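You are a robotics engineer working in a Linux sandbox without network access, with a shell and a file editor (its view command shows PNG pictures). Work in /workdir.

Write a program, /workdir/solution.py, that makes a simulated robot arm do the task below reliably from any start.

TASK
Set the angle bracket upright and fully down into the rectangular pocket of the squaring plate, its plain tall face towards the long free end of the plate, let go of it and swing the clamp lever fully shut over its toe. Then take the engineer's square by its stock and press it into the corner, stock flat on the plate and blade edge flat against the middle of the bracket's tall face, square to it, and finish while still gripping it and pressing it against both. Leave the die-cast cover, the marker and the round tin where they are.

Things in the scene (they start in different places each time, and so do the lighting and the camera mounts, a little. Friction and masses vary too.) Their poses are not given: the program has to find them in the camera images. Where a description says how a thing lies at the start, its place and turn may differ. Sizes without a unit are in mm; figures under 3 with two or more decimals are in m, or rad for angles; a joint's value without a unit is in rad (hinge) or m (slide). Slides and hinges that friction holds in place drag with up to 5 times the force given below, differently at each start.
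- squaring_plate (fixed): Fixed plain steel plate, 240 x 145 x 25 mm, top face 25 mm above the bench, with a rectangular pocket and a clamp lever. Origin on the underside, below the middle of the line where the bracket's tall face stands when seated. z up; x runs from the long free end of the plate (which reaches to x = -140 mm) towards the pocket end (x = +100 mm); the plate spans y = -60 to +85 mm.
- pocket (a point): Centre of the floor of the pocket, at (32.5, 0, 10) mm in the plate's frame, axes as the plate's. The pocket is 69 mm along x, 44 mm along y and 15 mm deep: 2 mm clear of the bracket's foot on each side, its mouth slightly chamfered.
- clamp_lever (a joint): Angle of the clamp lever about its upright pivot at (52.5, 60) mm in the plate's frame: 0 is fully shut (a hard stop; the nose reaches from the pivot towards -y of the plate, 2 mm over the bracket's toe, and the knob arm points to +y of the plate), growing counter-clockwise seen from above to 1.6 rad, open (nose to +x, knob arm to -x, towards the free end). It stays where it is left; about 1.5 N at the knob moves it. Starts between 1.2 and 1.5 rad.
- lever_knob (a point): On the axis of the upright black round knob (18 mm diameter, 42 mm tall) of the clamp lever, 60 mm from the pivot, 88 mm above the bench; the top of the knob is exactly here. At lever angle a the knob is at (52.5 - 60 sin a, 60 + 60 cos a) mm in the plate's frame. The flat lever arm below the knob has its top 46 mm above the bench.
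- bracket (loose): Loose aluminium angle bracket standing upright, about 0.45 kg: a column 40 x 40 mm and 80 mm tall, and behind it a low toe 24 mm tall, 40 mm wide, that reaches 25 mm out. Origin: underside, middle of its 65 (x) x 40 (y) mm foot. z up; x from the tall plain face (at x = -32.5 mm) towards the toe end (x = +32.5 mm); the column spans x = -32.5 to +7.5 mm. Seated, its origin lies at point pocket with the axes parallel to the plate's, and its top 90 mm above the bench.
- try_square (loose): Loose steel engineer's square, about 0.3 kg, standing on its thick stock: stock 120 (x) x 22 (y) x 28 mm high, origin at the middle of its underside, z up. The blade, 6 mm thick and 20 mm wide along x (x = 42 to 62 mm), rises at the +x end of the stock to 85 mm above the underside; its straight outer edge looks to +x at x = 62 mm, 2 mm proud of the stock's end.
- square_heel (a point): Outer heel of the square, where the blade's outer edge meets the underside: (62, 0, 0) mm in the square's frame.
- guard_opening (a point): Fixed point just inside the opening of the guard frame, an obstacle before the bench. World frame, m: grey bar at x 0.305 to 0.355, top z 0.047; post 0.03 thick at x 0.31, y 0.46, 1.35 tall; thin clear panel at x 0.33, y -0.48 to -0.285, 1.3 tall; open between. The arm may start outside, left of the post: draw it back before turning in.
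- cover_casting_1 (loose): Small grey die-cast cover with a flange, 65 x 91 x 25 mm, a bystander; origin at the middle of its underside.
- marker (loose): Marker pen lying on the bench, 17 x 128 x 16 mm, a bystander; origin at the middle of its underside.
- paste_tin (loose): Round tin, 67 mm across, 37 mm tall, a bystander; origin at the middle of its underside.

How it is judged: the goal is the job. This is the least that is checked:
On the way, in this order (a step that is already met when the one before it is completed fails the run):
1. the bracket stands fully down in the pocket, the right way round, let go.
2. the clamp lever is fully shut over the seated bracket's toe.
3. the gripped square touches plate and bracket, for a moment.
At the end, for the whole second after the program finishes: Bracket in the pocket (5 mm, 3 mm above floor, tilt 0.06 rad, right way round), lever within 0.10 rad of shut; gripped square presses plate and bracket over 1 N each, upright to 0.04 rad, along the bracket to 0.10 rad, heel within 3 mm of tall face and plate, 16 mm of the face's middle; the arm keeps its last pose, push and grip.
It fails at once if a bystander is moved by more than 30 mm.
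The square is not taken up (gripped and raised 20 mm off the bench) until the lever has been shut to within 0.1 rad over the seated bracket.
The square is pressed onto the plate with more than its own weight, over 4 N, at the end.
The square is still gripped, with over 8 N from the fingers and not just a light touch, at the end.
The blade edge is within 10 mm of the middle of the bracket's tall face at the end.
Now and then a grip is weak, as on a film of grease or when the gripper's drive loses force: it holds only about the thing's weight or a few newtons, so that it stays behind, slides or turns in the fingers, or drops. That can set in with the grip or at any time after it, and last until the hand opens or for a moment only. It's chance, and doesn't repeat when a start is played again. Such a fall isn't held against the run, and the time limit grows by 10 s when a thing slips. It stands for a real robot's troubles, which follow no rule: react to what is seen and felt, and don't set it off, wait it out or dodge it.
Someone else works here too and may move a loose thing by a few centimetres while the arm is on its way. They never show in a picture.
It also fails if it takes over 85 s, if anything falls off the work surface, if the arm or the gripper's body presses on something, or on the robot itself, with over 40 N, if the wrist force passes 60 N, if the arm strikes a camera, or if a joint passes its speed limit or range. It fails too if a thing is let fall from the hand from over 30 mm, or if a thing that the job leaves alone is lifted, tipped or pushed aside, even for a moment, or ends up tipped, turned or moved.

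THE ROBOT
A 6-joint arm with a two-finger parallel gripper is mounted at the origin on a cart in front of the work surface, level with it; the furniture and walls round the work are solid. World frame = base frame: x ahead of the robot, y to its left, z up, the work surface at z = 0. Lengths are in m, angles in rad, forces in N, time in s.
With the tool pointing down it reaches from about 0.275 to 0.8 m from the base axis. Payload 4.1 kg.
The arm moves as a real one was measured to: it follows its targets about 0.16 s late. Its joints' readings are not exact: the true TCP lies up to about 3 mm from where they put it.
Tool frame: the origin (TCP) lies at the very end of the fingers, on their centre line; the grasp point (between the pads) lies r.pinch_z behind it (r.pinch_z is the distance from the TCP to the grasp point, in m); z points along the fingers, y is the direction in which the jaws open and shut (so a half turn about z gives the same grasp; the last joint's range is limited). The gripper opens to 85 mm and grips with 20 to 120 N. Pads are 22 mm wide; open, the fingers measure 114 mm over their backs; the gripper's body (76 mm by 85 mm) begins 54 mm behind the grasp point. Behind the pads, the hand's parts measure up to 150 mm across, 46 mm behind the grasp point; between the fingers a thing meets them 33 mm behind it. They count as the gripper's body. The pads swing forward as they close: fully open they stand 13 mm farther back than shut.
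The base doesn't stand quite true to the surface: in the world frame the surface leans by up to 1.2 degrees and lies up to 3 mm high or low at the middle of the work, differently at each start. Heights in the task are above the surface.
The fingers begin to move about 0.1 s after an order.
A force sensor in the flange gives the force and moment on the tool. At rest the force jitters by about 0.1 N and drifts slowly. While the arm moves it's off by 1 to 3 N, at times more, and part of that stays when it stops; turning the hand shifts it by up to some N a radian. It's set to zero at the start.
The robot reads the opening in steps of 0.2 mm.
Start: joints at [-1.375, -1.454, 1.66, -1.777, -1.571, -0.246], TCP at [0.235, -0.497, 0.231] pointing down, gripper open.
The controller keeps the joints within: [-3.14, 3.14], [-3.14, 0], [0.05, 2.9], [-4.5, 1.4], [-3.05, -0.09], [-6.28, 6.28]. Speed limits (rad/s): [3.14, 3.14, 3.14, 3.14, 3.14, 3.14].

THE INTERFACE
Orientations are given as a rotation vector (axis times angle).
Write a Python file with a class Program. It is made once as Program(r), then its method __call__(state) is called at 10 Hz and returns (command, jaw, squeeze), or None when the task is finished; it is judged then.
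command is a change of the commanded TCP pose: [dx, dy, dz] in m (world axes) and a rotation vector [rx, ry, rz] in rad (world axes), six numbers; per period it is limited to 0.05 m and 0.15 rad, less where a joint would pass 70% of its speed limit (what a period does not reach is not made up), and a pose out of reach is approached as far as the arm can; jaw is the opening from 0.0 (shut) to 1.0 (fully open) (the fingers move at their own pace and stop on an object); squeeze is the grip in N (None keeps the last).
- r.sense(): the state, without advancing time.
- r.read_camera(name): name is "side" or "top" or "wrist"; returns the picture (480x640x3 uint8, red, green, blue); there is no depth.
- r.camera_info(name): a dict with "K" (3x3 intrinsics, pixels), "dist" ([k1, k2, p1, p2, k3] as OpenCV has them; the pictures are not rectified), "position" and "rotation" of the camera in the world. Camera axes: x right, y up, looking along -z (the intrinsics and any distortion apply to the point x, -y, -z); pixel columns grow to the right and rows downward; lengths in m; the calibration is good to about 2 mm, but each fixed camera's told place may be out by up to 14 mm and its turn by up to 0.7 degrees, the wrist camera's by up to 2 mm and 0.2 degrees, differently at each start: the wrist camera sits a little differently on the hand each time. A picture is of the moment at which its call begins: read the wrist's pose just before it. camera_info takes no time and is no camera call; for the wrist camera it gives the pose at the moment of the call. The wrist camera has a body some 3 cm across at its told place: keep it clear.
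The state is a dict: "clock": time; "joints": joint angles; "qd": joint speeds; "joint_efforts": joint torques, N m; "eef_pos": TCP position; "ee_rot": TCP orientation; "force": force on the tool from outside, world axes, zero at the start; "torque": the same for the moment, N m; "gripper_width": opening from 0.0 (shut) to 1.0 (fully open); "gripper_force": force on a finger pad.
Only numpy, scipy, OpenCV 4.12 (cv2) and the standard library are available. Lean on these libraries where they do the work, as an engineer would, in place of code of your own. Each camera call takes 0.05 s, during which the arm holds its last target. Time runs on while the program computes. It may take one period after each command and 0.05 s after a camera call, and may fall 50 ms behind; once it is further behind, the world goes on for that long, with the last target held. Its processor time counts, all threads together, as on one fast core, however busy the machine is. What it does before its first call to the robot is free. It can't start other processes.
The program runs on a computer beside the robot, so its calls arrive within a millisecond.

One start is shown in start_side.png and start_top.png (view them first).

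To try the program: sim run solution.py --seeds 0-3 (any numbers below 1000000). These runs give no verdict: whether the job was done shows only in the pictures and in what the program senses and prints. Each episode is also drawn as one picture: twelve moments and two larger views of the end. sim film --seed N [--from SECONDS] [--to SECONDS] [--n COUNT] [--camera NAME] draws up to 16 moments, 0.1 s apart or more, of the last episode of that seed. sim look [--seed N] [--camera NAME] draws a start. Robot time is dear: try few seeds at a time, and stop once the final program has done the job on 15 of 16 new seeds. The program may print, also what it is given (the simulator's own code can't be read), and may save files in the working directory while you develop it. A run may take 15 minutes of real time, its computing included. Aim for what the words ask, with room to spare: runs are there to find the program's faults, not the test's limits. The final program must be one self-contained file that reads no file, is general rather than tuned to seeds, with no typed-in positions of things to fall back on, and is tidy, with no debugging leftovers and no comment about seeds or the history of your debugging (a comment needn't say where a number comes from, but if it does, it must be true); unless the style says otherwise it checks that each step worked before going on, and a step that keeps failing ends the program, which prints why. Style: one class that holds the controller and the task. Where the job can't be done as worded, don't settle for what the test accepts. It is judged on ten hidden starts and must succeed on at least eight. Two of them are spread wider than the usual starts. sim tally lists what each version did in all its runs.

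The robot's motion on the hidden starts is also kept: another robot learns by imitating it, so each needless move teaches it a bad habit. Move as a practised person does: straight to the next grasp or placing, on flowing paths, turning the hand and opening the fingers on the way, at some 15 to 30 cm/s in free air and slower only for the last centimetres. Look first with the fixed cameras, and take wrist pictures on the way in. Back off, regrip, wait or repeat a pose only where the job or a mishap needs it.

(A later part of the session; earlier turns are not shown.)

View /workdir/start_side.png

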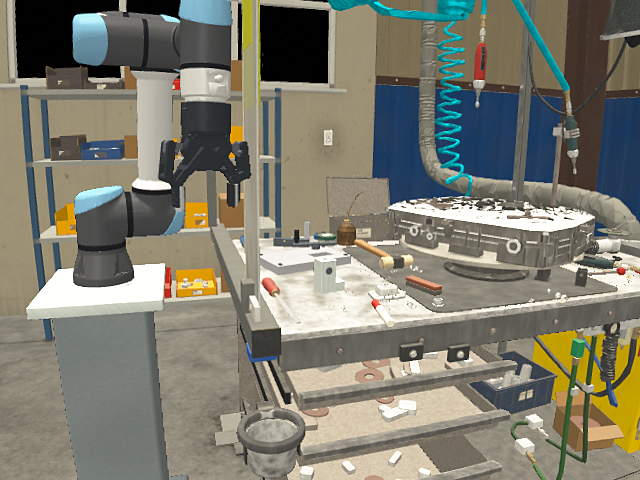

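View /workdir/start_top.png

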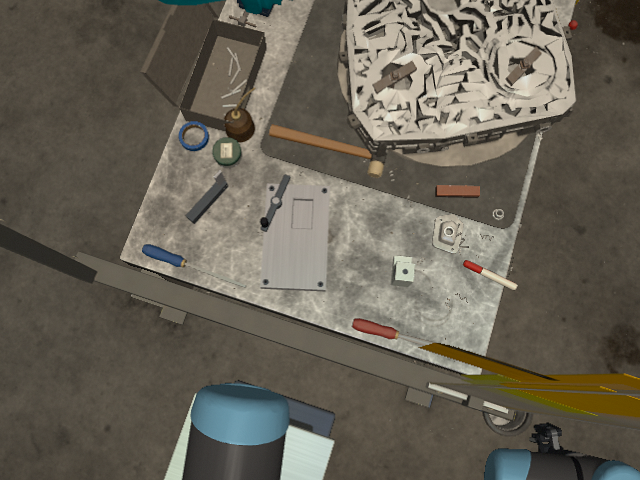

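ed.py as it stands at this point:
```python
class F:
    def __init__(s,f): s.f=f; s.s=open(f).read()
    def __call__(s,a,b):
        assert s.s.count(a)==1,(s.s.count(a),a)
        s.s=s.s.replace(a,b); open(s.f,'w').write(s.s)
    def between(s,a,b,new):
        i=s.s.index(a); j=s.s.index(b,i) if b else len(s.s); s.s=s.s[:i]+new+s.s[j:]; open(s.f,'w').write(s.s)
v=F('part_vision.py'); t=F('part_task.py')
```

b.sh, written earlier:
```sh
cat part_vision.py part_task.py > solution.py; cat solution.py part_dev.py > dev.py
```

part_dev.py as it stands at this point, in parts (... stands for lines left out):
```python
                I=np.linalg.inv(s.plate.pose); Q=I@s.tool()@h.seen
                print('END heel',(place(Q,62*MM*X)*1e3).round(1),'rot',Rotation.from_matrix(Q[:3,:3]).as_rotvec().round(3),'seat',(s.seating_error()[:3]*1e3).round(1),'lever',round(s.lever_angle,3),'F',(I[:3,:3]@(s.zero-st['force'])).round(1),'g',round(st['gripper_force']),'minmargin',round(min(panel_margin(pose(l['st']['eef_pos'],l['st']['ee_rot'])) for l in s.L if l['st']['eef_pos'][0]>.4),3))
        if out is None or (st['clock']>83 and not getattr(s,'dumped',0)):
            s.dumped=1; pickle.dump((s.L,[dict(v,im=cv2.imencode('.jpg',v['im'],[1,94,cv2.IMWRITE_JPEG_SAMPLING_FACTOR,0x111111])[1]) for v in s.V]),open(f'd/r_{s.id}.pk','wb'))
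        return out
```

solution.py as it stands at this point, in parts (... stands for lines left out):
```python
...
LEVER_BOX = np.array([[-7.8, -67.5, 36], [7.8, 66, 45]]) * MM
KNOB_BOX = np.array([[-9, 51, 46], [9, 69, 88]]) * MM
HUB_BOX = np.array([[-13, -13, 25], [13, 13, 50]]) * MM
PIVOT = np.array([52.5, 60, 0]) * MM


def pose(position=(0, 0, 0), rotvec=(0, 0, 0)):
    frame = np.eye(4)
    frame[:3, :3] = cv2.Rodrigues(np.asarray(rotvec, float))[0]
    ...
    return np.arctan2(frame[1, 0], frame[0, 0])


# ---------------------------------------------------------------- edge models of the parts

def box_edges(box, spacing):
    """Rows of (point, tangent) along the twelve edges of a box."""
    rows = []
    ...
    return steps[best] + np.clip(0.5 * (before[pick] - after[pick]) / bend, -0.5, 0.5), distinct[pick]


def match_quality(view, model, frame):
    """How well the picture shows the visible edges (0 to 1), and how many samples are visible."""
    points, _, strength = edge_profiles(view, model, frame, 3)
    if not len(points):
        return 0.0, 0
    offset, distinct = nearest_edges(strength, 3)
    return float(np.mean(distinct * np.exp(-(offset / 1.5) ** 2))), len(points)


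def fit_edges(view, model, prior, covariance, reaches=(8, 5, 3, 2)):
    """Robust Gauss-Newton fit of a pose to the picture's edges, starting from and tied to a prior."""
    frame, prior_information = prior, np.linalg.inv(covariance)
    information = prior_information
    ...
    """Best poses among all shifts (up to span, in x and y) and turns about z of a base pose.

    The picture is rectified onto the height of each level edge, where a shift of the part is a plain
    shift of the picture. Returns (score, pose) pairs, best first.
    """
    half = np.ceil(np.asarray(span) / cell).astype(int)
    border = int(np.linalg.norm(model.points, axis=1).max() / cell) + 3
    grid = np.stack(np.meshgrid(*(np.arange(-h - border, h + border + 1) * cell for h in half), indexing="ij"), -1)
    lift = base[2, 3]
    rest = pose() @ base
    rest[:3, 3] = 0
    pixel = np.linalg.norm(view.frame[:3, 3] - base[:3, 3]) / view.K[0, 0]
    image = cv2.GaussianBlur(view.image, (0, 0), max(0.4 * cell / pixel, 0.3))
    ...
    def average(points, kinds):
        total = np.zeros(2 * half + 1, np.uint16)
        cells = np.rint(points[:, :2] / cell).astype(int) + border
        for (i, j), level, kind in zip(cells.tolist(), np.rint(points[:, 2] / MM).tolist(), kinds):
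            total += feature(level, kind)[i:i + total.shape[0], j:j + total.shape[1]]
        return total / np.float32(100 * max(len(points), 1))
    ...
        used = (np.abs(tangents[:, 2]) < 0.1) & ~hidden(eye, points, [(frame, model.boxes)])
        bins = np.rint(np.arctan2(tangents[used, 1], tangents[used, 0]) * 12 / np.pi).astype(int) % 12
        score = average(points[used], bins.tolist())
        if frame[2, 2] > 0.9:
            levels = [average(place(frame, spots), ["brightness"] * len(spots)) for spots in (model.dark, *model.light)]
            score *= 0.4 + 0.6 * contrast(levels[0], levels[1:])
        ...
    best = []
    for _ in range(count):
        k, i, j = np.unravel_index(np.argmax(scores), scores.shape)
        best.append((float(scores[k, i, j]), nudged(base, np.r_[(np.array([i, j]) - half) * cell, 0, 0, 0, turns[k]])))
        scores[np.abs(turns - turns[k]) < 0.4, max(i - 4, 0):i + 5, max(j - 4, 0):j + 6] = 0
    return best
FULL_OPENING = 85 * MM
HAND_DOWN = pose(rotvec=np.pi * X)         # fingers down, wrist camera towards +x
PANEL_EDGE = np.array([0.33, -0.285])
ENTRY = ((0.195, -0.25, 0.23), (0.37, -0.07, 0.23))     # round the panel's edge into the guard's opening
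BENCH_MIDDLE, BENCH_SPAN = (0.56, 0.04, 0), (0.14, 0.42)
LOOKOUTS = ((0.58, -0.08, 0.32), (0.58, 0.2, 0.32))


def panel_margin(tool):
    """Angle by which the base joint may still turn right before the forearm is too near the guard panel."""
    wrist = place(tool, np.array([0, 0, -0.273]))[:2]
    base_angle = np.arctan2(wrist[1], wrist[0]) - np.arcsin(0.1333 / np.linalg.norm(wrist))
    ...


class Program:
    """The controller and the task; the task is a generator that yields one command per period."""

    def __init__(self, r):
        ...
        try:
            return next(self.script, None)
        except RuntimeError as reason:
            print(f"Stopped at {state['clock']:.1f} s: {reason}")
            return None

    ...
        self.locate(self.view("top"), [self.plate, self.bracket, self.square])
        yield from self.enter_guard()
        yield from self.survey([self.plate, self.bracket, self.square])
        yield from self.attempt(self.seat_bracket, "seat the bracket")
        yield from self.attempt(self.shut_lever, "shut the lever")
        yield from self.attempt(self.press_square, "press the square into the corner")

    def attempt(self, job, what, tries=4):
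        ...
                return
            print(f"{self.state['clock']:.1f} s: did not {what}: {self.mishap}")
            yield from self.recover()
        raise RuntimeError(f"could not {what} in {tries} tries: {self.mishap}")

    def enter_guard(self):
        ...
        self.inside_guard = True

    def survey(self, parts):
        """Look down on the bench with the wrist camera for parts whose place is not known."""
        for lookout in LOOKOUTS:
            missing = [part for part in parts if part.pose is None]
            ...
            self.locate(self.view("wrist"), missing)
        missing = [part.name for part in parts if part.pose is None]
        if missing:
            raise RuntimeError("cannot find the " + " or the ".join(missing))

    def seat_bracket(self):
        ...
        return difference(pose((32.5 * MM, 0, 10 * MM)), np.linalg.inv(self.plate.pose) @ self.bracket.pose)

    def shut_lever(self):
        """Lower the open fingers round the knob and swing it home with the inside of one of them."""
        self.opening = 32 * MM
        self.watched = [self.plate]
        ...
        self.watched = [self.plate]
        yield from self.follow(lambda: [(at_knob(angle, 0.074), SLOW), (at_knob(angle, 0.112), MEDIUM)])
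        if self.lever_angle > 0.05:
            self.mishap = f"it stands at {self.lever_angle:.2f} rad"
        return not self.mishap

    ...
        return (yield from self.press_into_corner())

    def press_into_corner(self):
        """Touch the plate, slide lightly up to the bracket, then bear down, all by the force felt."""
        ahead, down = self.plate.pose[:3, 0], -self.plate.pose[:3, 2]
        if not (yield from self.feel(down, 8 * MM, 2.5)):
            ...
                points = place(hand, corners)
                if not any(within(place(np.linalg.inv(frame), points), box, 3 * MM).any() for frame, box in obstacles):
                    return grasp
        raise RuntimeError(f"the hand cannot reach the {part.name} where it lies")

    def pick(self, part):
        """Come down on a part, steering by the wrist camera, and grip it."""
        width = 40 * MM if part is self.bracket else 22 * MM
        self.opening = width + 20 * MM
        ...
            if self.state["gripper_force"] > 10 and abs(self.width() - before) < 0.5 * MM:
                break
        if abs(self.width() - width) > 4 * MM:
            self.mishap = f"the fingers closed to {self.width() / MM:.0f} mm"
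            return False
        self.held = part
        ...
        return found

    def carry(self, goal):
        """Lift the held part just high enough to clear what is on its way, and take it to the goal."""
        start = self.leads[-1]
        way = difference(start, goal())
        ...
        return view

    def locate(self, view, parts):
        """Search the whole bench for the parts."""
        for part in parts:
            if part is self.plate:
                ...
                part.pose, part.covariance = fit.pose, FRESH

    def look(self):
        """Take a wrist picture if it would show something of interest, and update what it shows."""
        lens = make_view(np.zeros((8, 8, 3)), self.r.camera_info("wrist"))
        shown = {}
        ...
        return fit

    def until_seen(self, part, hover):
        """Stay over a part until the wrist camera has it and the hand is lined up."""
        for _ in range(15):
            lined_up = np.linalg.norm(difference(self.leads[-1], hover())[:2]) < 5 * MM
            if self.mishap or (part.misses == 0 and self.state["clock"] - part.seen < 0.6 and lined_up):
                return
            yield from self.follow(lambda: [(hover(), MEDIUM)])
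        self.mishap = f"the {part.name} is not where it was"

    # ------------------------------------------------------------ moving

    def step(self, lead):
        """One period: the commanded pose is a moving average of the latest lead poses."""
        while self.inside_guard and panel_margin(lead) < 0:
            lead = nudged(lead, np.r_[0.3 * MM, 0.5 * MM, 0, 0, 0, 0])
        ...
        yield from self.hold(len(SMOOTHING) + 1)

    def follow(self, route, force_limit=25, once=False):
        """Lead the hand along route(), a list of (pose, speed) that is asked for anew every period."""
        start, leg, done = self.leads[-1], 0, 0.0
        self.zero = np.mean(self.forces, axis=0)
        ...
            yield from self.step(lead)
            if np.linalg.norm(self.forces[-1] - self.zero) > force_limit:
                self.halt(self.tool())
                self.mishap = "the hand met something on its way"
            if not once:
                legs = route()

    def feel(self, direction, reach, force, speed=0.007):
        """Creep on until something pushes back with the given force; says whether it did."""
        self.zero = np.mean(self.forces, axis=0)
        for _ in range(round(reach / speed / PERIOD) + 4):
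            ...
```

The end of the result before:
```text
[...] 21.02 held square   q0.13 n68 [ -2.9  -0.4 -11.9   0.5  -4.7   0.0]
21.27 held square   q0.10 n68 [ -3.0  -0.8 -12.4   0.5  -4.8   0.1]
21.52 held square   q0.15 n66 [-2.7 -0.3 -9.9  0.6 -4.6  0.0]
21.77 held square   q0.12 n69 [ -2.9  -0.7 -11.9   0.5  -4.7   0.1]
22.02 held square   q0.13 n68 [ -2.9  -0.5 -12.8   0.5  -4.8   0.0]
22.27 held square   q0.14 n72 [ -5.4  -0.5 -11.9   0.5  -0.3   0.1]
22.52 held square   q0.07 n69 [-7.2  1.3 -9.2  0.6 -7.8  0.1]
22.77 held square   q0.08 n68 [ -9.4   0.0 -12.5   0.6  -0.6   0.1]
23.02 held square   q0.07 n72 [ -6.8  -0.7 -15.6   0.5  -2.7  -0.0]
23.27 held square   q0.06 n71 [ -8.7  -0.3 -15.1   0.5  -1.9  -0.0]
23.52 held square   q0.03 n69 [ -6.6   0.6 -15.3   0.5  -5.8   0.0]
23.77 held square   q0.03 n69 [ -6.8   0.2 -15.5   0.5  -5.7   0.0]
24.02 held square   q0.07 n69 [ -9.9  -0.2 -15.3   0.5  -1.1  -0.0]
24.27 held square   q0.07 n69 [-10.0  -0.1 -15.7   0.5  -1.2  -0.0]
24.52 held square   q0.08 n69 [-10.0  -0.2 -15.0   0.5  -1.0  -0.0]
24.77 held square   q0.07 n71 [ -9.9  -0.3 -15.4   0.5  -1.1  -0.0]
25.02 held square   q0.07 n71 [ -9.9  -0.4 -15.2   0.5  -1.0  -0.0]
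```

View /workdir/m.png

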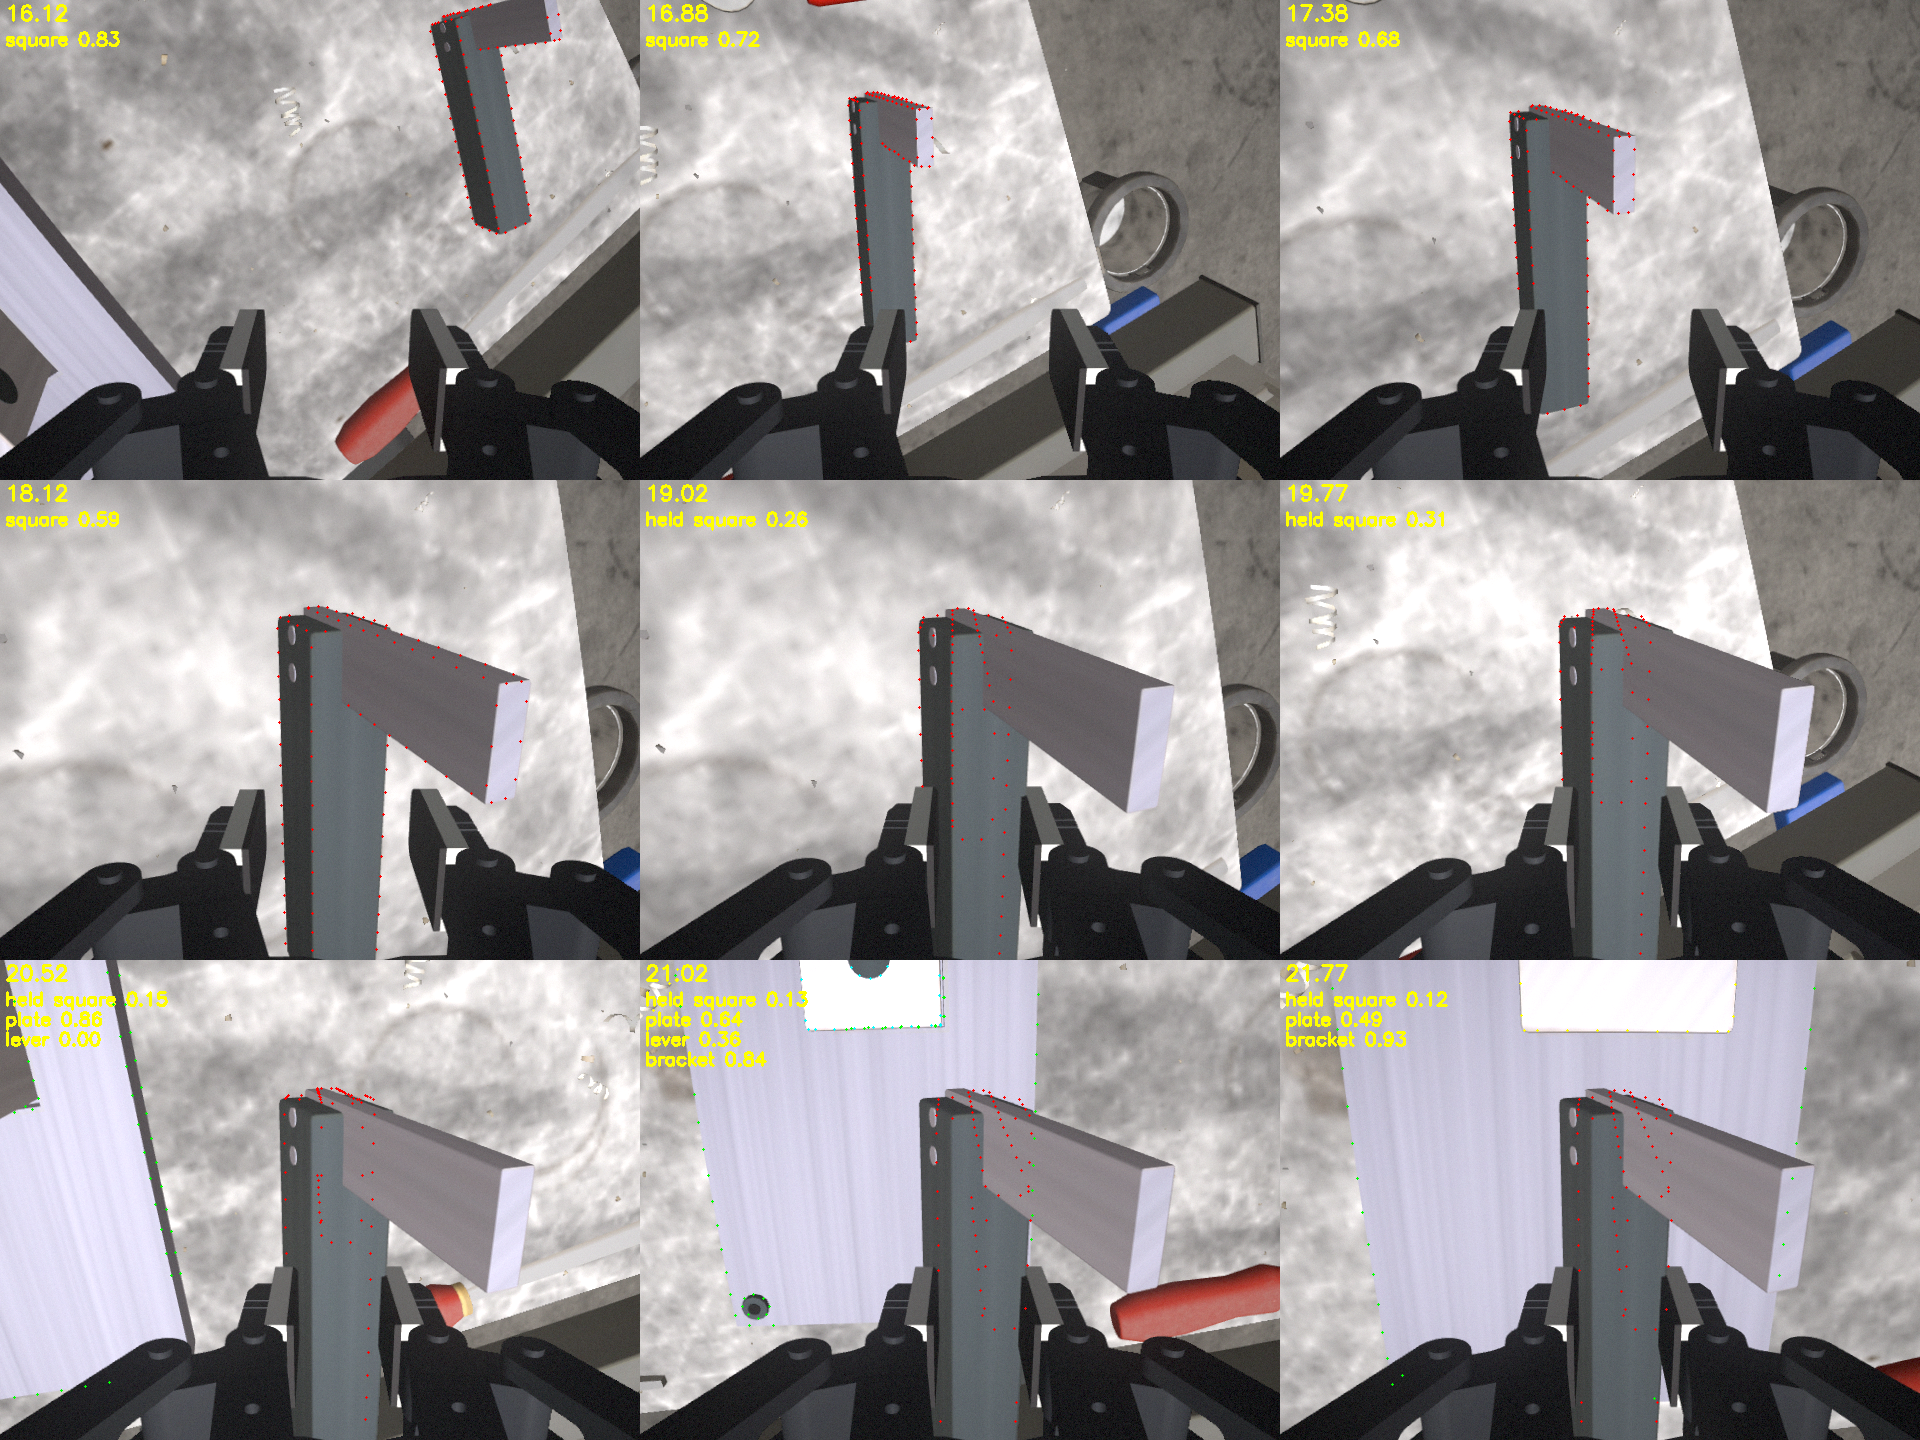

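```bash
cd /workdir; python3 - <<'E'
from ed import *
v.between("def match_quality","def fit_edges",'''def match_quality(view, model, frame):
    """How well the picture shows the visible edges (0 to 1), and how many samples are visible."""
    points, _, strength = edge_profiles(view, model, frame, 4)
    if not len(points):
        return 0.0, 0
    offset, distinct = nearest_edges(strength, 4)
    tolerance = np.maximum(1.5, 0.6 * MM * view.K[0, 0] / np.linalg.norm(points - view.frame[:3, 3], axis=1))
    return float(np.mean(distinct * np.exp(-(offset / tolerance) ** 2))), len(points)


''')
v("np.rint(points[:, 2] / MM).tolist()","(4 * np.rint(points[:, 2] / (4 * MM))).tolist()")
v("        if frame[2, 2] > 0.9:","        if is_upright(frame):")
v("    rest = pose() @ base\n","    rest = base.copy()\n")
v('''

# ---------------------------------------------------------------- edge models''','''

def tilt(frame):
    return np.arccos(np.clip(frame[2, 2], -1, 1))


def is_upright(frame):
    return tilt(frame) < 0.7


def raised(frame, height):
    return nudged(frame, np.r_[0, 0, height, 0, 0, 0])


def at_height(frame, height):
    return raised(frame, height - frame[2, 3])


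def spread(*deviations):
    """Covariance of a pose from its standard deviations: x, y, z in mm, then three angles."""
    return np.diag(np.array(deviations) * [MM, MM, MM, 1, 1, 1]) ** 2


# ---------------------------------------------------------------- edge models''')
v('''PIVOT = np.array([52.5, 60, 0]) * MM
''','''PIVOT = np.array([52.5, 60, 0]) * MM
SEAT = np.array([32.5, 0, 10]) * MM             # the bracket's origin when seated, in the plate's frame
FREE_SPOT = np.array([-75, 5, 25]) * MM         # room to stand a part on the plate's free end
''')
E
cat > part_task.py <<'E'


NEW_FIND = spread(4, 4, 3, 0.01, 0.01, 0.06)
WANDER = spread(1.5, 1.5, 0.7, 0.002, 0.002, 0.01)      # added between two pictures of a part


def search(view, model, base, span, turn_span=np.pi, askew=False):
    """Best fit of a part that rests like the base pose (or askew from it), within span of it."""
    turns = np.arange(-turn_span, turn_span, 4.5 * MM / np.linalg.norm(model.points[:, :2], axis=1).max())
    covariance, reaches = (spread(8, 8, 10, 0.2, 0.2, 0.2), (20, 14, 10, 7, 5, 3, 2)) if askew else (NEW_FIND, (5, 3, 2))
    fits = [fit_edges(view, model, frame, covariance, reaches) for frame in sweep(view, model, base, span, turns, 5)]
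    for fit in fits:
        fit.quality *= min(1, fit.count / 40)
        if is_upright(base):
            fit.quality *= 0.4 + 0.6 * match_contrast(view, model, fit.pose)
    # Between look-alike turns, prefer the one nearer to the base pose.
    return max(fits, key=lambda fit: fit.quality - 0.03 * np.linalg.norm(turn_between(base, fit.pose)))


# ---------------------------------------------------------------- the arm and its hand

PERIOD = 0.1
FAST, MEDIUM, SLOW = 0.3, 0.16, 0.06       # m/s
TURN_RATE = 1.1                            # rad/s
SMOOTHING = np.array([1, 2, 2, 1]) / 6     # moving average that rounds corners and ramps speeds
SQUEEZE = 80.0                             # N
PUSH, PRESS = 11.0, 16.0                   # N, of the square on the bracket and on the plate
GIVE = 0.007 * MM                          # move per period for each newton that is missing
FULL_OPENING = 85 * MM
HAND_DOWN = pose(rotvec=np.pi * X)         # fingers down, wrist camera towards +x
PANEL_EDGE = np.array([0.33, -0.285])
ENTRY = ((0.195, -0.25, 0.23), (0.37, -0.07, 0.23))     # round the panel's edge into the guard's opening
BENCH_MIDDLE, BENCH_SPAN = (0.56, 0.04, 0), (0.14, 0.42)
LOOKOUTS = ((0.58, -0.08, 0.32), (0.58, 0.2, 0.32))


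def hand_boxes(opening):
    """Boxes in the tool frame: the two fingers (six boxes), their links, the body and the camera."""
    half, back = opening / 2 / MM, 13 * (opening / FULL_OPENING) ** 2
    side = np.array([[[-11, half, -38 - back], [11, half + 9, -back]],
                     [[-9, half, -38 - back], [9, half + 15, -14 - back]],
                     [[-17, half, -60], [17, half + 26, -36 - back]],
                     [[-19, 0, -100], [19, 0.45 * half + 56, -54]]])
    both = np.stack([side, np.sort(side * [1, -1, 1], axis=1)], axis=1).reshape(-1, 2, 3)
    middle = np.array([[[-38, -43, -160], [38, 43, -73]], [[55, -21, -157], [85, 10, -127]]])
    return np.vstack([both, middle]) * MM


def panel_margin(tool):
    """Angle by which the base joint may still turn right before the forearm is too near the guard panel."""
    wrist = place(tool, -0.273 * Z)[:2]
    base_angle = np.arctan2(wrist[1], wrist[0]) - np.arcsin(0.1333 / np.linalg.norm(wrist))
    forearm_end = np.sqrt(wrist @ wrist - 0.1333 ** 2) - 0.1
    edge = np.linalg.norm(PANEL_EDGE)
    room = np.interp(forearm_end - edge, [0.025, 0.06], [0.063, 0.041])     # the forearm's end is thicker
    return base_angle - np.arctan2(PANEL_EDGE[1], PANEL_EDGE[0]) - np.arcsin(room / edge)


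def flat_on_pads(grip, share=1.0):
    """A grip (part in the tool frame) turned about the TCP towards lying flat on the pads."""
    side = grip[:3, np.argmax(np.abs(grip[1, :3]))]
    return pose(rotvec=share * np.cross(side, Y) * np.sign(side[1])) @ grip


class Program:
    """The controller and the task; the task is a generator that yields one command per period."""

    def __init__(self, r):
        cv2.setNumThreads(1)
        self.plate, self.bracket, self.square = self.parts = [
            SimpleNamespace(name=name, model=model, pose=None, covariance=NEW_FIND, seen=0.0, misses=0)
            for name, model in (("plate", plate_model()), ("bracket", bracket_model()), ("square", square_model()))]
        self.lever_model, self.lever_angle = lever_model(), 1.35
        self.r = r
        self.state = r.sense()
        self.target = self.tool()                       # the commanded pose
        self.leads = [self.target] * len(SMOOTHING)     # the latest poses that it is averaged from
        self.opening = 60 * MM
        self.forces = [np.zeros(3)] * 4
        self.zero = np.zeros(3)                         # the force read before the present contact
        self.inside_guard = False
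        self.ticks = 0
        self.watched = []                               # parts that the wrist camera keeps track of
        self.held = None                                # what is known about the part in the fingers
        self.mishap = None                              # while set, all moves are cut short
        self.script = self.task()

    def __call__(self, state):
        self.state = state
        self.forces = self.forces[1:] + [np.array(state["force"])]
        try:
            return next(self.script, None)
        except RuntimeError as reason:
            print(f"Stopped at {state['clock']:.1f} s: {reason}")
            return None

    # ------------------------------------------------------------ the task

    def task(self):
        self.locate(self.view("top"), self.parts)
        yield from self.enter_guard()
        yield from self.survey(self.parts)
        yield from self.attempt(self.seat_bracket, self.bracket, "seat the bracket")
        yield from self.attempt(self.shut_lever, self.plate, "shut the lever")
        yield from self.attempt(self.press_square, self.square, "press the square into the corner")

    def attempt(self, job, part, what, tries=5):
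        for left in reversed(range(tries)):
            yield from job()
            if not self.mishap:
                return
            if not left:
                raise RuntimeError(f"could not {what} in {tries} tries: {self.mishap}")
            print(f"{self.state['clock']:.1f} s: trying again to {what}, as {self.mishap}")
            yield from self.recover(part)

    def fail(self, reason):
        """Stop the hand where it is and cut the present try short."""
        if not self.mishap:
            self.mishap = reason
            self.halt(self.tool())

    def enter_guard(self):
        start = heading(self.target)
        legs = [(pose(point, share * start * Z) @ HAND_DOWN, FAST) for point, share in zip(ENTRY, (0.75, 0.4))]
        yield from self.follow(lambda: legs)
        self.inside_guard = True

    def survey(self, parts):
        """Look down on the bench with the wrist camera for parts whose place is not known."""
        for lookout in (*LOOKOUTS, None):
            missing = [part for part in parts if part.pose is None]
            if not missing:
                return
            if lookout is None:
                raise RuntimeError("cannot find the " + " or the ".join(part.name for part in missing))
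            yield from self.follow(lambda: [(pose(lookout) @ HAND_DOWN, FAST)])
            yield from self.hold(4)
            self.locate(self.view("wrist"), missing)

    def seat_bracket(self):
        def above_floor(height):
            return self.hand_for(self.plate.pose @ pose(SEAT + height * Z))

        if not self.held and self.bracket_seated():
            return
        yield from self.take(self.bracket)
        if self.mishap:
            return
        self.watched = [self.plate]
        yield from self.carry(lambda: above_floor(28 * MM))
        yield from self.until_seen(self.plate, lambda: above_floor(28 * MM))
        yield from self.follow(lambda: [(above_floor(28 * MM), SLOW), (above_floor(18 * MM), SLOW),
                                        (above_floor(3.5 * MM), 0.04)], force_limit=10)
        self.watched = []
        yield from self.feel(-self.plate.pose[:3, 2], 7 * MM, 3.5)
        if not self.bracket_seated():
            self.fail("it does not go down into the pocket")
        if self.mishap:
            return
        yield from self.release()
        self.watched = [self.plate, self.bracket]
        above = at_height(self.leads[-1], 0.108)
        yield from self.follow(lambda: [(above, MEDIUM)])
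        if self.bracket.misses > 1 or not self.bracket_seated():
            self.fail("it is not seen standing in the pocket")

    def bracket_seated(self):
        error = np.abs(difference(pose(SEAT), np.linalg.inv(self.plate.pose) @ self.bracket.pose))
        return bool(np.all(error < [4 * MM, 4 * MM, 3 * MM, 0.05, 0.05, 0.1]))

    def shut_lever(self):
        """Lower the open fingers round the knob and swing it home with the inside of one of them."""
        def at_knob(angle, height, ahead=0.0):
            knob = place(pose(PIVOT, angle * Z), 60 * MM * Y) + height * Z
            return self.plate.pose @ pose(knob, (0.5 * angle - 1.1) * Z) @ pose(ahead * Y) @ HAND_DOWN

        self.opening, play = 32 * MM, 7 * MM
        self.watched = [self.plate]
        yield from self.follow(lambda: [(at_knob(self.lever_angle, 0.108), MEDIUM),
                                        (at_knob(self.lever_angle, 0.104), SLOW),
                                        (at_knob(self.lever_angle, 0.066), 0.1)])
        self.watched = []
        arc = [(at_knob(angle, 0.066, play), 0.09) for angle in np.linspace(self.lever_angle, 0.06, 9)[1:]]
        yield from self.follow(lambda: arc, force_limit=22)
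        yield from self.feel(self.plate.pose[:3, 0], 8 * MM, 7.0, speed=0.009)
        knob = place(np.linalg.inv(self.plate.pose) @ self.tool(), play * Y) - PIVOT
        angle = self.lever_angle = max(0.0, np.arctan2(-knob[0], knob[1]))
        self.watched = [self.plate]
        yield from self.follow(lambda: [(at_knob(angle, 0.074), SLOW), (at_knob(angle, 0.112), MEDIUM)])
        if self.lever_angle > 0.05:
            self.fail(f"it stands at {self.lever_angle:.2f} rad")

    def press_square(self):
        def before_face(gap, height):
            return self.hand_for(self.corner() @ pose((-gap, 0, height)))

        yield from self.take(self.square)
        if self.mishap:
            return
        self.watched = [self.plate, self.bracket]
        if np.linalg.norm(difference(self.leads[-1], before_face(0, 0))[:3]) > 25 * MM:
            yield from self.carry(lambda: before_face(22 * MM, 18 * MM))
            yield from self.follow(lambda: [(before_face(22 * MM, 18 * MM), SLOW), (before_face(8 * MM, 7 * MM), SLOW),
                                            (before_face(4 * MM, 3 * MM), 0.03)], force_limit=10)
        else:
            yield from self.follow(lambda: [(before_face(4 * MM, 3 * MM), 0.03)])
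            yield from self.hold(6)
        self.watched = []
        yield from self.press_into_corner()
        if self.mishap:
            return
        error = np.abs(difference(np.eye(4), np.linalg.inv(self.corner()) @ self.tool() @ self.held.seen))
        if self.held.misses or np.any(error > [5 * MM, 6 * MM, 4 * MM, 0.03, 0.03, 0.06]):
            self.held.regrip = True
            self.fail("it is not seen standing square in the corner")

    def corner(self):
        """The pose of the square when it stands on the plate against the middle of the bracket's tall face."""
        seat = np.linalg.inv(self.plate.pose) @ self.bracket.pose
        face = place(seat, COLUMN_BOX[0, 0] * X)
        return self.plate.pose @ pose((*face[:2], PLATE_BOX[1, 2]), heading(seat) * Z) @ pose(-BLADE_BOX[1, 0] * X)

    def press_into_corner(self):
        """Touch the plate, slide lightly up to the bracket, then bear down, all by the force felt."""
        ahead, down = self.plate.pose[:3, 0], -self.plate.pose[:3, 2]
        if not (yield from self.feel(down, 9 * MM, 2.5)):
            self.fail("it does not meet the plate")
        start, at_face, steady = self.leads[-1], False, 0
        for _ in range(70):
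            travel = difference(start, self.leads[-1])[:3]
            if self.mishap or self.held.weak or travel @ ahead > 13 * MM or travel @ down > 3 * MM:
                break
            push, press = np.array([ahead, down]) @ (self.zero - self.forces[-1])
            at_face = at_face or push > 7
            steady = steady + 1 if abs(push - PUSH) < 3.5 and abs(press - PRESS) < 3.5 else 0
            if steady == 5:
                return
            forward = np.clip((PUSH - push) * GIVE, -0.2 * MM, 0.2 * MM) if at_face else 0.6 * MM
            downward = np.clip(((PRESS if at_face else 2) - press) * GIVE, -0.2 * MM, 0.2 * MM)
            self.halt(nudged(self.leads[-1], np.r_[forward * ahead + downward * down, 0, 0, 0]))
            yield from self.hold(1)
        self.held.regrip = True
        self.fail("the grip is too weak to press with")

    # ------------------------------------------------------------ putting mishaps right

    def recover(self, part):
        """Get back to a state from which the job on this part can start again."""
        yield from self.hold(2)
        self.mishap, self.watched = None, []
        held = self.held
        if held and not held.lost:
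            if not (held.regrip or held.weak):
                back = raised(self.leads[-1], 15 * MM)
                yield from self.follow(lambda: [(back, SLOW)], force_limit=np.inf)
                return
            yield from self.put_down()
            self.watched = [part]
            yield from self.hold(2)
            if not part.misses:
                return
        self.held, self.watched = None, []
        self.opening = 60 * MM
        clear = at_height(self.leads[-1], max(0.13, self.leads[-1][2, 3]))
        legs = [(clear, MEDIUM)]
        if part is not self.plate:
            legs.append((pose((*part.pose[:2, 3], 0.2)) @ HAND_DOWN, MEDIUM))
        yield from self.follow(lambda: legs, force_limit=np.inf)
        if part is not self.plate:
            yield from self.hold(4)
            self.find_again(self.view("wrist"), part)
            yield from self.survey([part])

    def put_down(self):
        """Lower the held part onto what is under it and let go."""
        local = np.linalg.inv(self.plate.pose) @ self.tool() @ self.held.grip
        points = place(local, self.held.part.model.points)
        floor = PLATE_BOX[1, 2] * within(points[:, :2], PLATE_BOX[:, :2], 0).any()
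        gap = points[:, 2].min() - floor
        if gap > 5 * MM:
            near = raised(self.leads[-1], 4 * MM - gap)
            yield from self.follow(lambda: [(near, SLOW)], force_limit=8)
        if gap > 1.5 * MM:
            yield from self.feel(-Z, 10 * MM, 2.5, speed=0.01)
        self.mishap = None
        yield from self.release()

    def stand_up(self):
        """Turn a part that was picked up lying, and stand it on the plate's free end."""
        part = self.held.part
        spots = [self.plate.pose @ pose(FREE_SPOT, turn * Z) for turn in np.arange(-np.pi, np.pi, 0.2)]
        spots.sort(key=lambda spot: sum(np.linalg.norm(turn_between(now, spot)) for now in (part.pose, self.plate.pose)))
        fits = self.hand_check(part, self.held.width + 20 * MM)
        spot = next((spot for spot in spots if fits(self.hand_for(spot), spot)), None)
        if spot is None:
            raise RuntimeError(f"there is no room to stand the {part.name} up")
        yield from self.carry(lambda: self.hand_for(raised(spot, 20 * MM)))
        yield from self.hold(4)
        if not self.mishap:
            yield from self.put_down()
            above = at_height(self.leads[-1], 0.15)
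            yield from self.follow(lambda: [(above, MEDIUM)])

    # ------------------------------------------------------------ picking and carrying

    def grasps(self, part):
        """Ways to hold a part: (cost, width, tool pose in the part's frame)."""
        if part is self.bracket:
            for turn, cost in ((0, 0), (-np.pi / 2, 0.3), (np.pi / 2, 0.4), (np.pi, 0.7)):
                centre = pose((-12.5 * MM if turn else -10 * MM, 0, 60 * MM), turn * Z)
                for lean in np.radians(np.arange(-52, 53, 4)):
                    depth = self.r.pinch_z - 8 * MM * (abs(lean) > 0.72)
                    yield cost + 0.3 * abs(lean), 40 * MM, centre @ pose(rotvec=lean * Y) @ HAND_DOWN @ pose(depth * Z)
        elif is_upright(part.pose):
            for along in (4, -6, -18, -30):
                for lean in np.radians(np.arange(-12, 17, 4)):
                    for roll in np.radians(np.arange(0, 31, 3)):
                        tip = pose((along * MM, 0, 7 * MM + 22 * MM * np.sin(roll)), -roll * X)
                        yield roll - 0.018 * along, 22 * MM, tip @ pose(rotvec=lean * Y) @ HAND_DOWN
        else:       # a square on its side can only be turned upright by its blade
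            for turn in (-np.pi / 2, np.pi / 2):
                for lean in np.radians([-55, -45, -35, 35, 45, 55]):
                    yield 0, 20 * MM, pose((52 * MM, 0, 62 * MM), turn * Z) @ pose(rotvec=lean * Y) @ HAND_DOWN

    def hand_check(self, part, opening):
        """A test of whether the arm and hand are clear of everything, with the part at a given pose."""
        points = np.vstack([box_edges(box, 7 * MM)[:, :3] for box in hand_boxes(opening)])
        others = self.obstacles(part)

        def fits(hand, part_pose):
            if panel_margin(hand) < 0.005:
                return False
            placed = place(hand, points)
            if placed[:, 2].min() < place(part_pose, part.model.points)[:, 2].min() + 2 * MM:
                return False
            own = [(part_pose, box) for box in part.model.boxes]
            return not any(within(place(np.linalg.inv(frame), placed), box, 3 * MM).any() for frame, box in others + own)

        return fits

    def choose_grasp(self, part):
        """The most nearly vertical grasp that is clear both here and where the part has to go."""
        options = sorted(self.grasps(part), key=lambda option: option[0] + tilt(part.pose @ option[2] @ HAND_DOWN))
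        width = options[0][1]
        fits = self.hand_check(part, width + 20 * MM)
        places = [part.pose]
        if is_upright(part.pose):
            places.append(self.plate.pose @ pose(SEAT) if part is self.bracket else self.corner())
        for _, _, grasp in options:
            if all(fits(where @ grasp, where) for where in places):
                return SimpleNamespace(pose=part.pose, grasp=grasp, width=width)
        raise RuntimeError(f"the hand cannot reach the {part.name} where it lies")

    def take(self, part):
        """Get the part into the fingers, upright."""
        if not self.held:
            yield from self.pick(part)
        if not self.mishap and not is_upright(part.pose):
            yield from self.stand_up()
            if not self.mishap:
                yield from self.pick(part)

    def pick(self, part):
        """Come down on a part, steering by the wrist camera, and grip it."""
        plan = self.choose_grasp(part)
        self.opening, self.watched = plan.width + 20 * MM, [part]

        def hand(height=None):
            nonlocal plan
            change = difference(plan.pose, part.pose)
            if np.linalg.norm(change[:2]) > 5 * MM or abs(change[5]) > 0.1:
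                plan = self.choose_grasp(part)
            grasp = part.pose @ plan.grasp
            return grasp if height is None else at_height(grasp, part.pose[2, 3] + height)

        way = difference(self.leads[-1], hand())
        if np.linalg.norm(way[:3]) < 25 * MM:
            yield from self.follow(lambda: [(hand(), SLOW)], force_limit=14)
        else:
            heights = [(0.16, FAST), (0.115, MEDIUM)][int(np.linalg.norm(way[:2]) < 0.06):]
            yield from self.follow(lambda: [(hand(height), speed) for height, speed in heights])
            yield from self.until_seen(part, lambda: hand(0.115))
            yield from self.follow(lambda: [(hand(0.115), MEDIUM), (raised(hand(), 20 * MM), MEDIUM), (hand(), SLOW)],
                                   force_limit=14)
        yield from self.hold(3)
        if not self.mishap:
            yield from self.close_on(part, plan.width)

    def close_on(self, part, width):
        self.opening, self.watched = 0.0, []
        for _ in range(12):
            before = self.width()
            yield from self.hold(1)
            if self.state["gripper_force"] > 3 and abs(self.width() - before) < 0.5 * MM:
                break
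        if abs(self.width() - width) > 5 * MM:
            self.fail(f"the fingers closed to {self.width() / MM:.0f} mm")
            return
        grip = np.linalg.inv(self.tool()) @ part.pose
        if np.abs(grip[1, :3]).max() > np.cos(0.04):
            grip = flat_on_pads(grip)
        # taken: as it was gripped; seen: as last seen; grip: the best estimate, which the moves use.
        self.held = SimpleNamespace(part=part, width=width, origin=self.tool()[:2, 3], taken=grip, seen=grip, grip=grip,
                                    misses=0, moved=False, weak=False, lost=False, regrip=False)
        self.check_grip()

    def check_grip(self):
        """Feel whether the part is still held, and firmly."""
        held = self.held
        held.weak = self.state["gripper_force"] < 0.7 * SQUEEZE
        if self.width() < held.width - 6 * MM:
            held.lost = True
            self.fail("it slipped out of the fingers")
        elif held.weak and np.linalg.norm(self.tool()[:2, 3] - held.origin) < 5 * MM:
            # Still over its old place, so put it back; farther on, the goal is the safe place for it.
            held.regrip = True
            self.fail("the grip is weak")

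    def release(self):
        held, self.held = self.held, None
        held.part.pose, held.part.covariance = self.tool() @ held.grip, spread(3, 3, 3, 0.03, 0.03, 0.03)
        held.part.misses = 1
        self.opening = held.width + 17 * MM
        yield from self.hold(3)

    def hand_for(self, part_pose):
        return part_pose @ np.linalg.inv(self.held.grip)

    def obstacles(self, but):
        found = [(self.plate.pose, PLATE_BOX)] + [(self.lever_pose(self.lever_angle), box) for box in self.lever_model.boxes]
        for part in (self.bracket, self.square):
            if part is not but:
                found += [(part.pose, box) for box in part.model.boxes]
        return found

    def carry(self, goal):
        """Lift the held part just high enough to clear what is on its way, and take it to the goal."""
        start, part = self.leads[-1], self.held.part
        way = difference(start, goal())
        hands = [nudged(start, share * way) for share in np.linspace(0, 1, 25)]
        swept = np.array([place(hand @ self.held.grip, part.model.points) for hand in hands])
        height = 55 * MM        # clears the low things that lie about on the bench
        for frame, box in self.obstacles(part):
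            local = place(np.linalg.inv(frame), swept.reshape(-1, 3))
            if within(local[:, :2], box[:, :2], 15 * MM).any():
                height = max(height, place(frame, box)[:, 2].max() + 16 * MM)
        height += max(hand[2, 3] - points[:, 2].min() for hand, points in zip(hands, swept))
        height = max(height, start[2, 3] + 10 * MM)
        yield from self.follow(lambda: [(raised(start, 10 * MM), 0.1), (at_height(start, height), 0.2),
                                        (at_height(goal(), height), 0.25), (goal(), MEDIUM)])

    # ------------------------------------------------------------ seeing

    def tool(self):
        return pose(self.state["eef_pos"], self.state["ee_rot"])

    def width(self):
        return self.state["gripper_width"] * FULL_OPENING

    def lever_pose(self, angle):
        return self.plate.pose @ pose(PIVOT, angle * Z)

    def view(self, camera):
        self.state = self.r.sense()
        info = self.r.camera_info(camera)
        view = make_view(self.r.read_camera(camera), info)
        if camera == "wrist":
            view.screens = [(self.tool(), hand_boxes(self.width())[:6] + np.array([[-2 * MM], [2 * MM]]))]
        return view

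    def screened(self, view, part):
        """The view, knowing which other things may hide this part."""
        screens = [(other.pose, other.model.boxes) for other in self.parts if other is not part and other.seen]
        if self.plate.seen and part is not self.lever_model:
            boxes = self.lever_model.boxes      # the hub is the last, and its cap is a mark of the plate
            screens.append((self.lever_pose(self.lever_angle), boxes[:-1] if part is self.plate else boxes))
        return SimpleNamespace(**{**vars(view), "screens": view.screens + screens})

    def locate(self, view, parts):
        """Search the whole bench for the parts."""
        for part in parts:
            if part is self.plate:
                fit = search(view, part.model, pose(BENCH_MIDDLE), (0.12, 0.22), 0.8)
            else:
                fit = search(view, part.model, pose(BENCH_MIDDLE), BENCH_SPAN)
            if fit.quality > (0.52 if part is self.plate else 0.62):
                part.pose, part.covariance, part.seen = fit.pose, NEW_FIND, 0.0

    def find_again(self, view, part):
        """Search round the place where a part was lost: standing or lying, on the bench or on the plate."""
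        view = self.screened(view, part)
        rests = [np.zeros(3), np.pi / 2 * X, -np.pi / 2 * X] + [-np.pi / 2 * Y, 2.0 * Y] * (part is self.bracket)
        spot = place(np.linalg.inv(self.plate.pose), part.pose[:3, 3])
        fits = []
        for rest in rests:
            for floor in (0, PLATE_BOX[1, 2]):
                points = place(pose(rotvec=rest), part.model.points)
                base = self.plate.pose @ pose((*spot[:2], floor - points[:, 2].min()), rest)
                fits.append(search(view, part.model, base, (0.1, 0.1), askew=True))
            if max(fit.quality for fit in fits) > 0.75:
                break
        fit = max(fits, key=lambda fit: fit.quality)
        part.pose = fit.pose if fit.quality > 0.55 else None
        part.covariance, part.seen, part.misses = fit.covariance + NEW_FIND, self.state["clock"], 0
        return fit

    def look(self):
        """Take a wrist picture if it would show something of interest, and update what it shows."""
        lens = make_view(np.zeros((8, 8, 3)), self.r.camera_info("wrist"))
        shown = []
        for part in self.watched:
            pixels = project(lens, place(part.pose, part.model.points))
            share = np.mean(np.all((pixels > 0) & (pixels < (640, 480)), axis=1))
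            if share > (0.3 if part.seen else 0.7):
                shown.append((part, share))
        if not shown and not self.held:
            return
        view = self.view("wrist")
        if self.held:
            self.track_held(self.screened(view, self.held.part))
        for part, share in shown:
            far_enough = view.frame[2, 3] - part.pose[2, 3] > 0.2
            self.track(self.screened(view, part), part, may_search=share > 0.7 and far_enough)
            if part is self.plate and not part.misses and not (self.held and self.held.part is self.square):
                self.track_lever(self.screened(view, self.lever_model))

    def track(self, view, part, may_search):
        good = 0.45 if part is self.plate else 0.55
        fit = fit_edges(view, part.model, part.pose, part.covariance + WANDER) if part.seen else None
        if may_search and (not fit or fit.quality < good):
            fit = search(view, part.model, part.pose, (0.06, 0.06), 0.12 if part is self.plate else np.pi)
        if fit and fit.quality > good and fit.count >= 25:
            part.pose, part.covariance, part.seen, part.misses = fit.pose, fit.covariance, self.state["clock"], 0
        else:
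            part.misses += 1
        return fit

    def track_lever(self, view):
        def rating(angle):
            quality, count = match_quality(view, self.lever_model, self.lever_pose(angle))
            return quality * min(1, count / 12)

        def fitted(angle):
            return fit_edges(view, self.lever_model, self.lever_pose(angle), spread(0.5, 0.5, 0.5, 0.001, 0.001, 0.05), (6, 3))

        fit = fitted(self.lever_angle)
        if fit.quality < 0.55:
            fit = fitted(max(np.arange(0, 1.62, 0.025), key=rating))
        if fit.quality > 0.55 and fit.count >= 12:
            self.lever_angle = heading(np.linalg.inv(self.plate.pose) @ fit.pose)
        return fit

    def track_held(self, view):
        """Measure how the part sits in the fingers, and notice when it has moved there."""
        tool, held = self.tool(), self.held
        axes = np.kron(np.eye(2), tool[:3, :3])

        def fitted(grip, covariance, reaches):
            fit = fit_edges(view, held.part.model, tool @ grip, axes @ covariance @ axes.T, reaches)
            fit.grip = np.linalg.inv(tool) @ fit.pose
            return fit

        flat = np.abs(held.seen[1, :3]).max() > np.cos(0.04)
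        loose = spread(4, 2, 4, 0.005 if flat else 0.06, 0.06, 0.005)
        fit = fitted(held.seen, loose, (24, 14, 8, 4, 2))
        if fit.quality < 0.6:
            guesses = [pose(shift * MM) @ held.seen for shift in (8 * X, -8 * X, 10 * Z)]
            guesses += [] if flat else [flat_on_pads(held.seen, share) for share in (0.5, 1)]
            fit = max([fit] + [fitted(guess, loose, (30, 20, 12, 6, 3)) for guess in guesses], key=lambda f: f.quality)
        held.misses = 0 if fit.quality > 0.5 else held.misses + 1
        if not held.misses:
            held.seen = fit.grip
            change = difference(held.taken, held.seen)
            held.moved |= np.linalg.norm(change[[0, 2]]) > 3.5 * MM or np.linalg.norm(change[3:]) > 0.035
            firm = spread(1, 2, 0.5, 0.003, 0.001, 0.003)
            held.grip = held.seen if held.moved else fitted(held.taken, firm, (8, 4, 2)).grip
        held.part.pose = tool @ held.grip
        return fit

    def until_seen(self, part, hover):
        """Stay over a part until the wrist camera has it and the hand is lined up."""
        for _ in range(12):
            lined_up = np.linalg.norm(difference(self.leads[-1], hover())[:2]) < 5 * MM
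            if self.mishap or (not part.misses and self.state["clock"] - part.seen < 0.6 and lined_up):
                return
            yield from self.follow(lambda: [(hover(), MEDIUM)])
        self.fail(f"the {part.name} is not where it was")

    # ------------------------------------------------------------ moving

    def step(self, lead):
        """One period: the commanded pose is a moving average of the latest lead poses."""
        while self.inside_guard and panel_margin(lead) < 0:
            lead = nudged(lead, np.r_[0.3 * MM, 0.5 * MM, 0, 0, 0, 0])
        self.leads = self.leads[1:] + [lead]
        change = difference(self.target, nudged(lead, SMOOTHING @ [difference(lead, old) for old in self.leads]))
        change /= max(1, np.linalg.norm(change[:3]) / 0.04, np.linalg.norm(change[3:]) / 0.14)
        self.target = nudged(self.target, change)
        self.ticks += 1
        yield change, self.opening / FULL_OPENING, SQUEEZE
        if self.held:
            self.check_grip()
        if self.ticks % 2 == 0:
            self.look()

    def halt(self, where):
        self.leads = [where] * len(SMOOTHING)

    def hold(self, periods):
        for _ in range(periods):
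            yield from self.step(self.leads[-1])

    def follow(self, route, force_limit=25):
        """Lead the hand along route(), a list of (pose, speed) that is asked for anew every period."""
        start, leg, done = self.leads[-1], 0, 0.0
        self.zero = np.mean(self.forces, axis=0)
        legs = route()
        while leg < len(legs) and not self.mishap:
            time = PERIOD
            while leg < len(legs) and time > 0:
                origin = legs[leg - 1][0] if leg else start
                way = difference(origin, legs[leg][0])
                duration = max(np.linalg.norm(way[:3]) / legs[leg][1], np.linalg.norm(way[3:]) / TURN_RATE, 1e-6)
                time, done = time - (1 - done) * duration, min(1.0, done + time / duration)
                lead = nudged(origin, done * way)
                if done == 1:
                    leg, done = leg + 1, 0.0
            yield from self.step(lead)
            if np.linalg.norm(self.forces[-1] - self.zero) > force_limit:
                self.fail("the hand met something on its way")
            legs = route()

    def feel(self, direction, reach, force, speed=0.007):
        """Creep on until something pushes back with the given force; says whether it did."""
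        self.zero = np.mean(self.forces, axis=0)
        for _ in range(round(reach / speed / PERIOD) + len(SMOOTHING)):
            if self.mishap:
                break
            yield from self.step(nudged(self.leads[-1], np.r_[direction * speed * PERIOD, 0, 0, 0]))
            if (self.zero - self.forces[-1]) @ direction > force:
                self.halt(self.tool())
                return True
        return False
E
python3 - <<'E'
from ed import *
v("best.append((float(scores[k, i, j]), nudged(base, np.r_[(np.array([i, j]) - half) * cell, 0, 0, 0, turns[k]])))","best.append(nudged(base, np.r_[(np.array([i, j]) - half) * cell, 0, 0, 0, turns[k]]))")
v(" Returns (score, pose) pairs, best first.","")
E
cat > part_dev.py <<'E'


import pickle, time as _t, sys as _s
_P = Program
DROP = {}
class Program(_P):
    def __init__(s, r):
        s.L=[]; s.V=[]; s.E=[]
        s.id=int(abs(r.camera_info('top')['position'][0])*1e7); print('id',s.id)
        rc=r.read_camera
        class W:
            pinch_z=r.pinch_z; sense=staticmethod(r.sense); camera_info=staticmethod(r.camera_info)
            def read_camera(w,n):
                st=r.sense(); ci=r.camera_info(n); im=rc(n); s.V.append(dict(n=n,st=st,ci=ci,im=im,fits=[])); return im
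        super().__init__(W())
    def rec(s,name,fit,view):
        if fit is not None: s.V[-1]['fits'].append((name,fit.pose,fit.quality,fit.count,list(view.screens)))
        return fit
    def track(s,view,part,may_search): return s.rec(part.name,super().track(view,part,may_search),view)
    def track_lever(s,view): return s.rec('lever',super().track_lever(view),view)
    def find_again(s,view,part):
        f=s.rec('again '+part.name,super().find_again(view,part),view); print('again',round(f.quality,2),f.pose[:3,3].round(3),'tilt',round(tilt(f.pose),2)); return f
    def track_held(s,view): return s.rec('held '+s.held.part.name,super().track_held(view),view)
    def survey(s,parts):
        m=[p.name for p in parts if p.pose is None]
        if m: print('survey',m)
        return super().survey(parts)
    def meddle(s,st,out): return out
    def __call__(s, st):
        t=_t.process_time()
        try: out=super().__call__(st)
        except Exception:
            import traceback; traceback.print_exc(file=_s.stdout); out=None
        if out is not None: out=s.meddle(st,out)
        g=s.script; names=[]
        while g is not None and getattr(g,'gi_frame',None): names.append(g.gi_code.co_name); g=g.gi_yieldfrom
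        s.L.append(dict(st=st,target=s.target,out=out,where='/'.join(names[1:-1]).replace('attempt/',''),cpu=_t.process_time()-t,lever=s.lever_angle,
             plate=s.plate.pose,bracket=s.bracket.pose,square=s.square.pose,grip=s.held.grip if s.held else None))
        h=s.held
        for k in ('moved','weak'):
            if h and getattr(h,k) and not hasattr(h,k+'_'): setattr(h,k+'_',1); print(k,h.part.name,round(st['clock'],2),'g',round(st['gripper_force']))
        if out is None and h and h.part is s.square:
            I=np.linalg.inv(s.plate.pose); e=difference(np.eye(4),np.linalg.inv(s.corner())@s.tool()@h.seen)
            print('END',(e[:3]*1e3).round(1),e[3:].round(3),'seat',((place(I,s.bracket.pose[:3,3])-SEAT)*1e3).round(1),'lever',round(s.lever_angle,3),'F',(I[:3,:3]@(s.zero-st['force'])).round(1),'g',round(st['gripper_force']),'margin',round(min(panel_margin(pose(l['st']['eef_pos'],l['st']['ee_rot'])) for l in s.L if l['st']['eef_pos'][0]>.4),3))
        if out is None or (st['clock']>83 and not getattr(s,'dumped',0)):
            s.dumped=1; pickle.dump((s.L,[dict(v,im=cv2.imencode('.jpg',v['im'],[1,94,cv2.IMWRITE_JPEG_SAMPLING_FACTOR,0x111111])[1]) for v in s.V]),open(f'd/r_{s.id}.pk','wb'))
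        return out
E
sh b.sh; sim run dev.py --seeds 4,21,22,23 | grep -v drawn
```

```text
seed 4: ran (28.15 s, 0.4 s of it while the program computed)
  peaks (forces smoothed over 0.04 s; joint_speed as a share of its limit): {'wrist_N': 23.89, 'joint_speed': 0.31}
  printed:
    id 3074582
    END [ 3.1 -0.5  1. ] [-0.013  0.003 -0.002] seat [-2.1  1.   0.8] lever 0.002 F [ 14.   -1.2 -13.9] g 74 margin 0.032
seed 21: ran (30.08 s, 0.68 s of it while the program computed)
  peaks (forces smoothed over 0.04 s; joint_speed as a share of its limit): {'wrist_N': 23.78, 'joint_speed': 0.47}
  printed:
    id 3171297
    survey ['plate', 'bracket', 'square']
    moved square 25.18 g 77
    END [ 2.9 -0.6  1.5] [-0.029  0.003  0.003] seat [-1.8 -0.   0.3] lever 0.001 F [ 13.9   0.7 -13.8] g 79 margin 0.017
seed 22: ran (20.22 s, 0.57 s of it while the program computed)
  peaks (forces smoothed over 0.04 s; joint_speed as a share of its limit): {'wrist_N': 6.21, 'joint_speed': 0.31}
  printed:
    id 3009765
    8.8 s: trying again to seat the bracket, as the plate is not where it was
    11.3 s: trying again to seat the bracket, as the plate is not where it was
    13.8 s: trying again to seat the bracket, as the plate is not where it was
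    16.3 s: trying again to seat the bracket, as the plate is not where it was
    Stopped at 18.8 s: could not seat the bracket in 5 tries: the plate is not where it was
seed 23: ran (25.85 s, 0.35 s of it while the program computed)
  peaks (forces smoothed over 0.04 s; joint_speed as a share of its limit): {'wrist_N': 29.04, 'joint_speed': 0.45}; upsets: ['bracket was moved 27 mm at 2.7 s']
  printed:
    id 2660678
    weak square 18.6 g 26
    moved square 18.7 g 85
    END [2.1 1.  1.5] [ 0.002  0.003 -0.005] seat [0.3 0.  0.9] lever 0.001 F [ 13.7  -0.3 -13.5] g 87 margin -0.007
4 run
```

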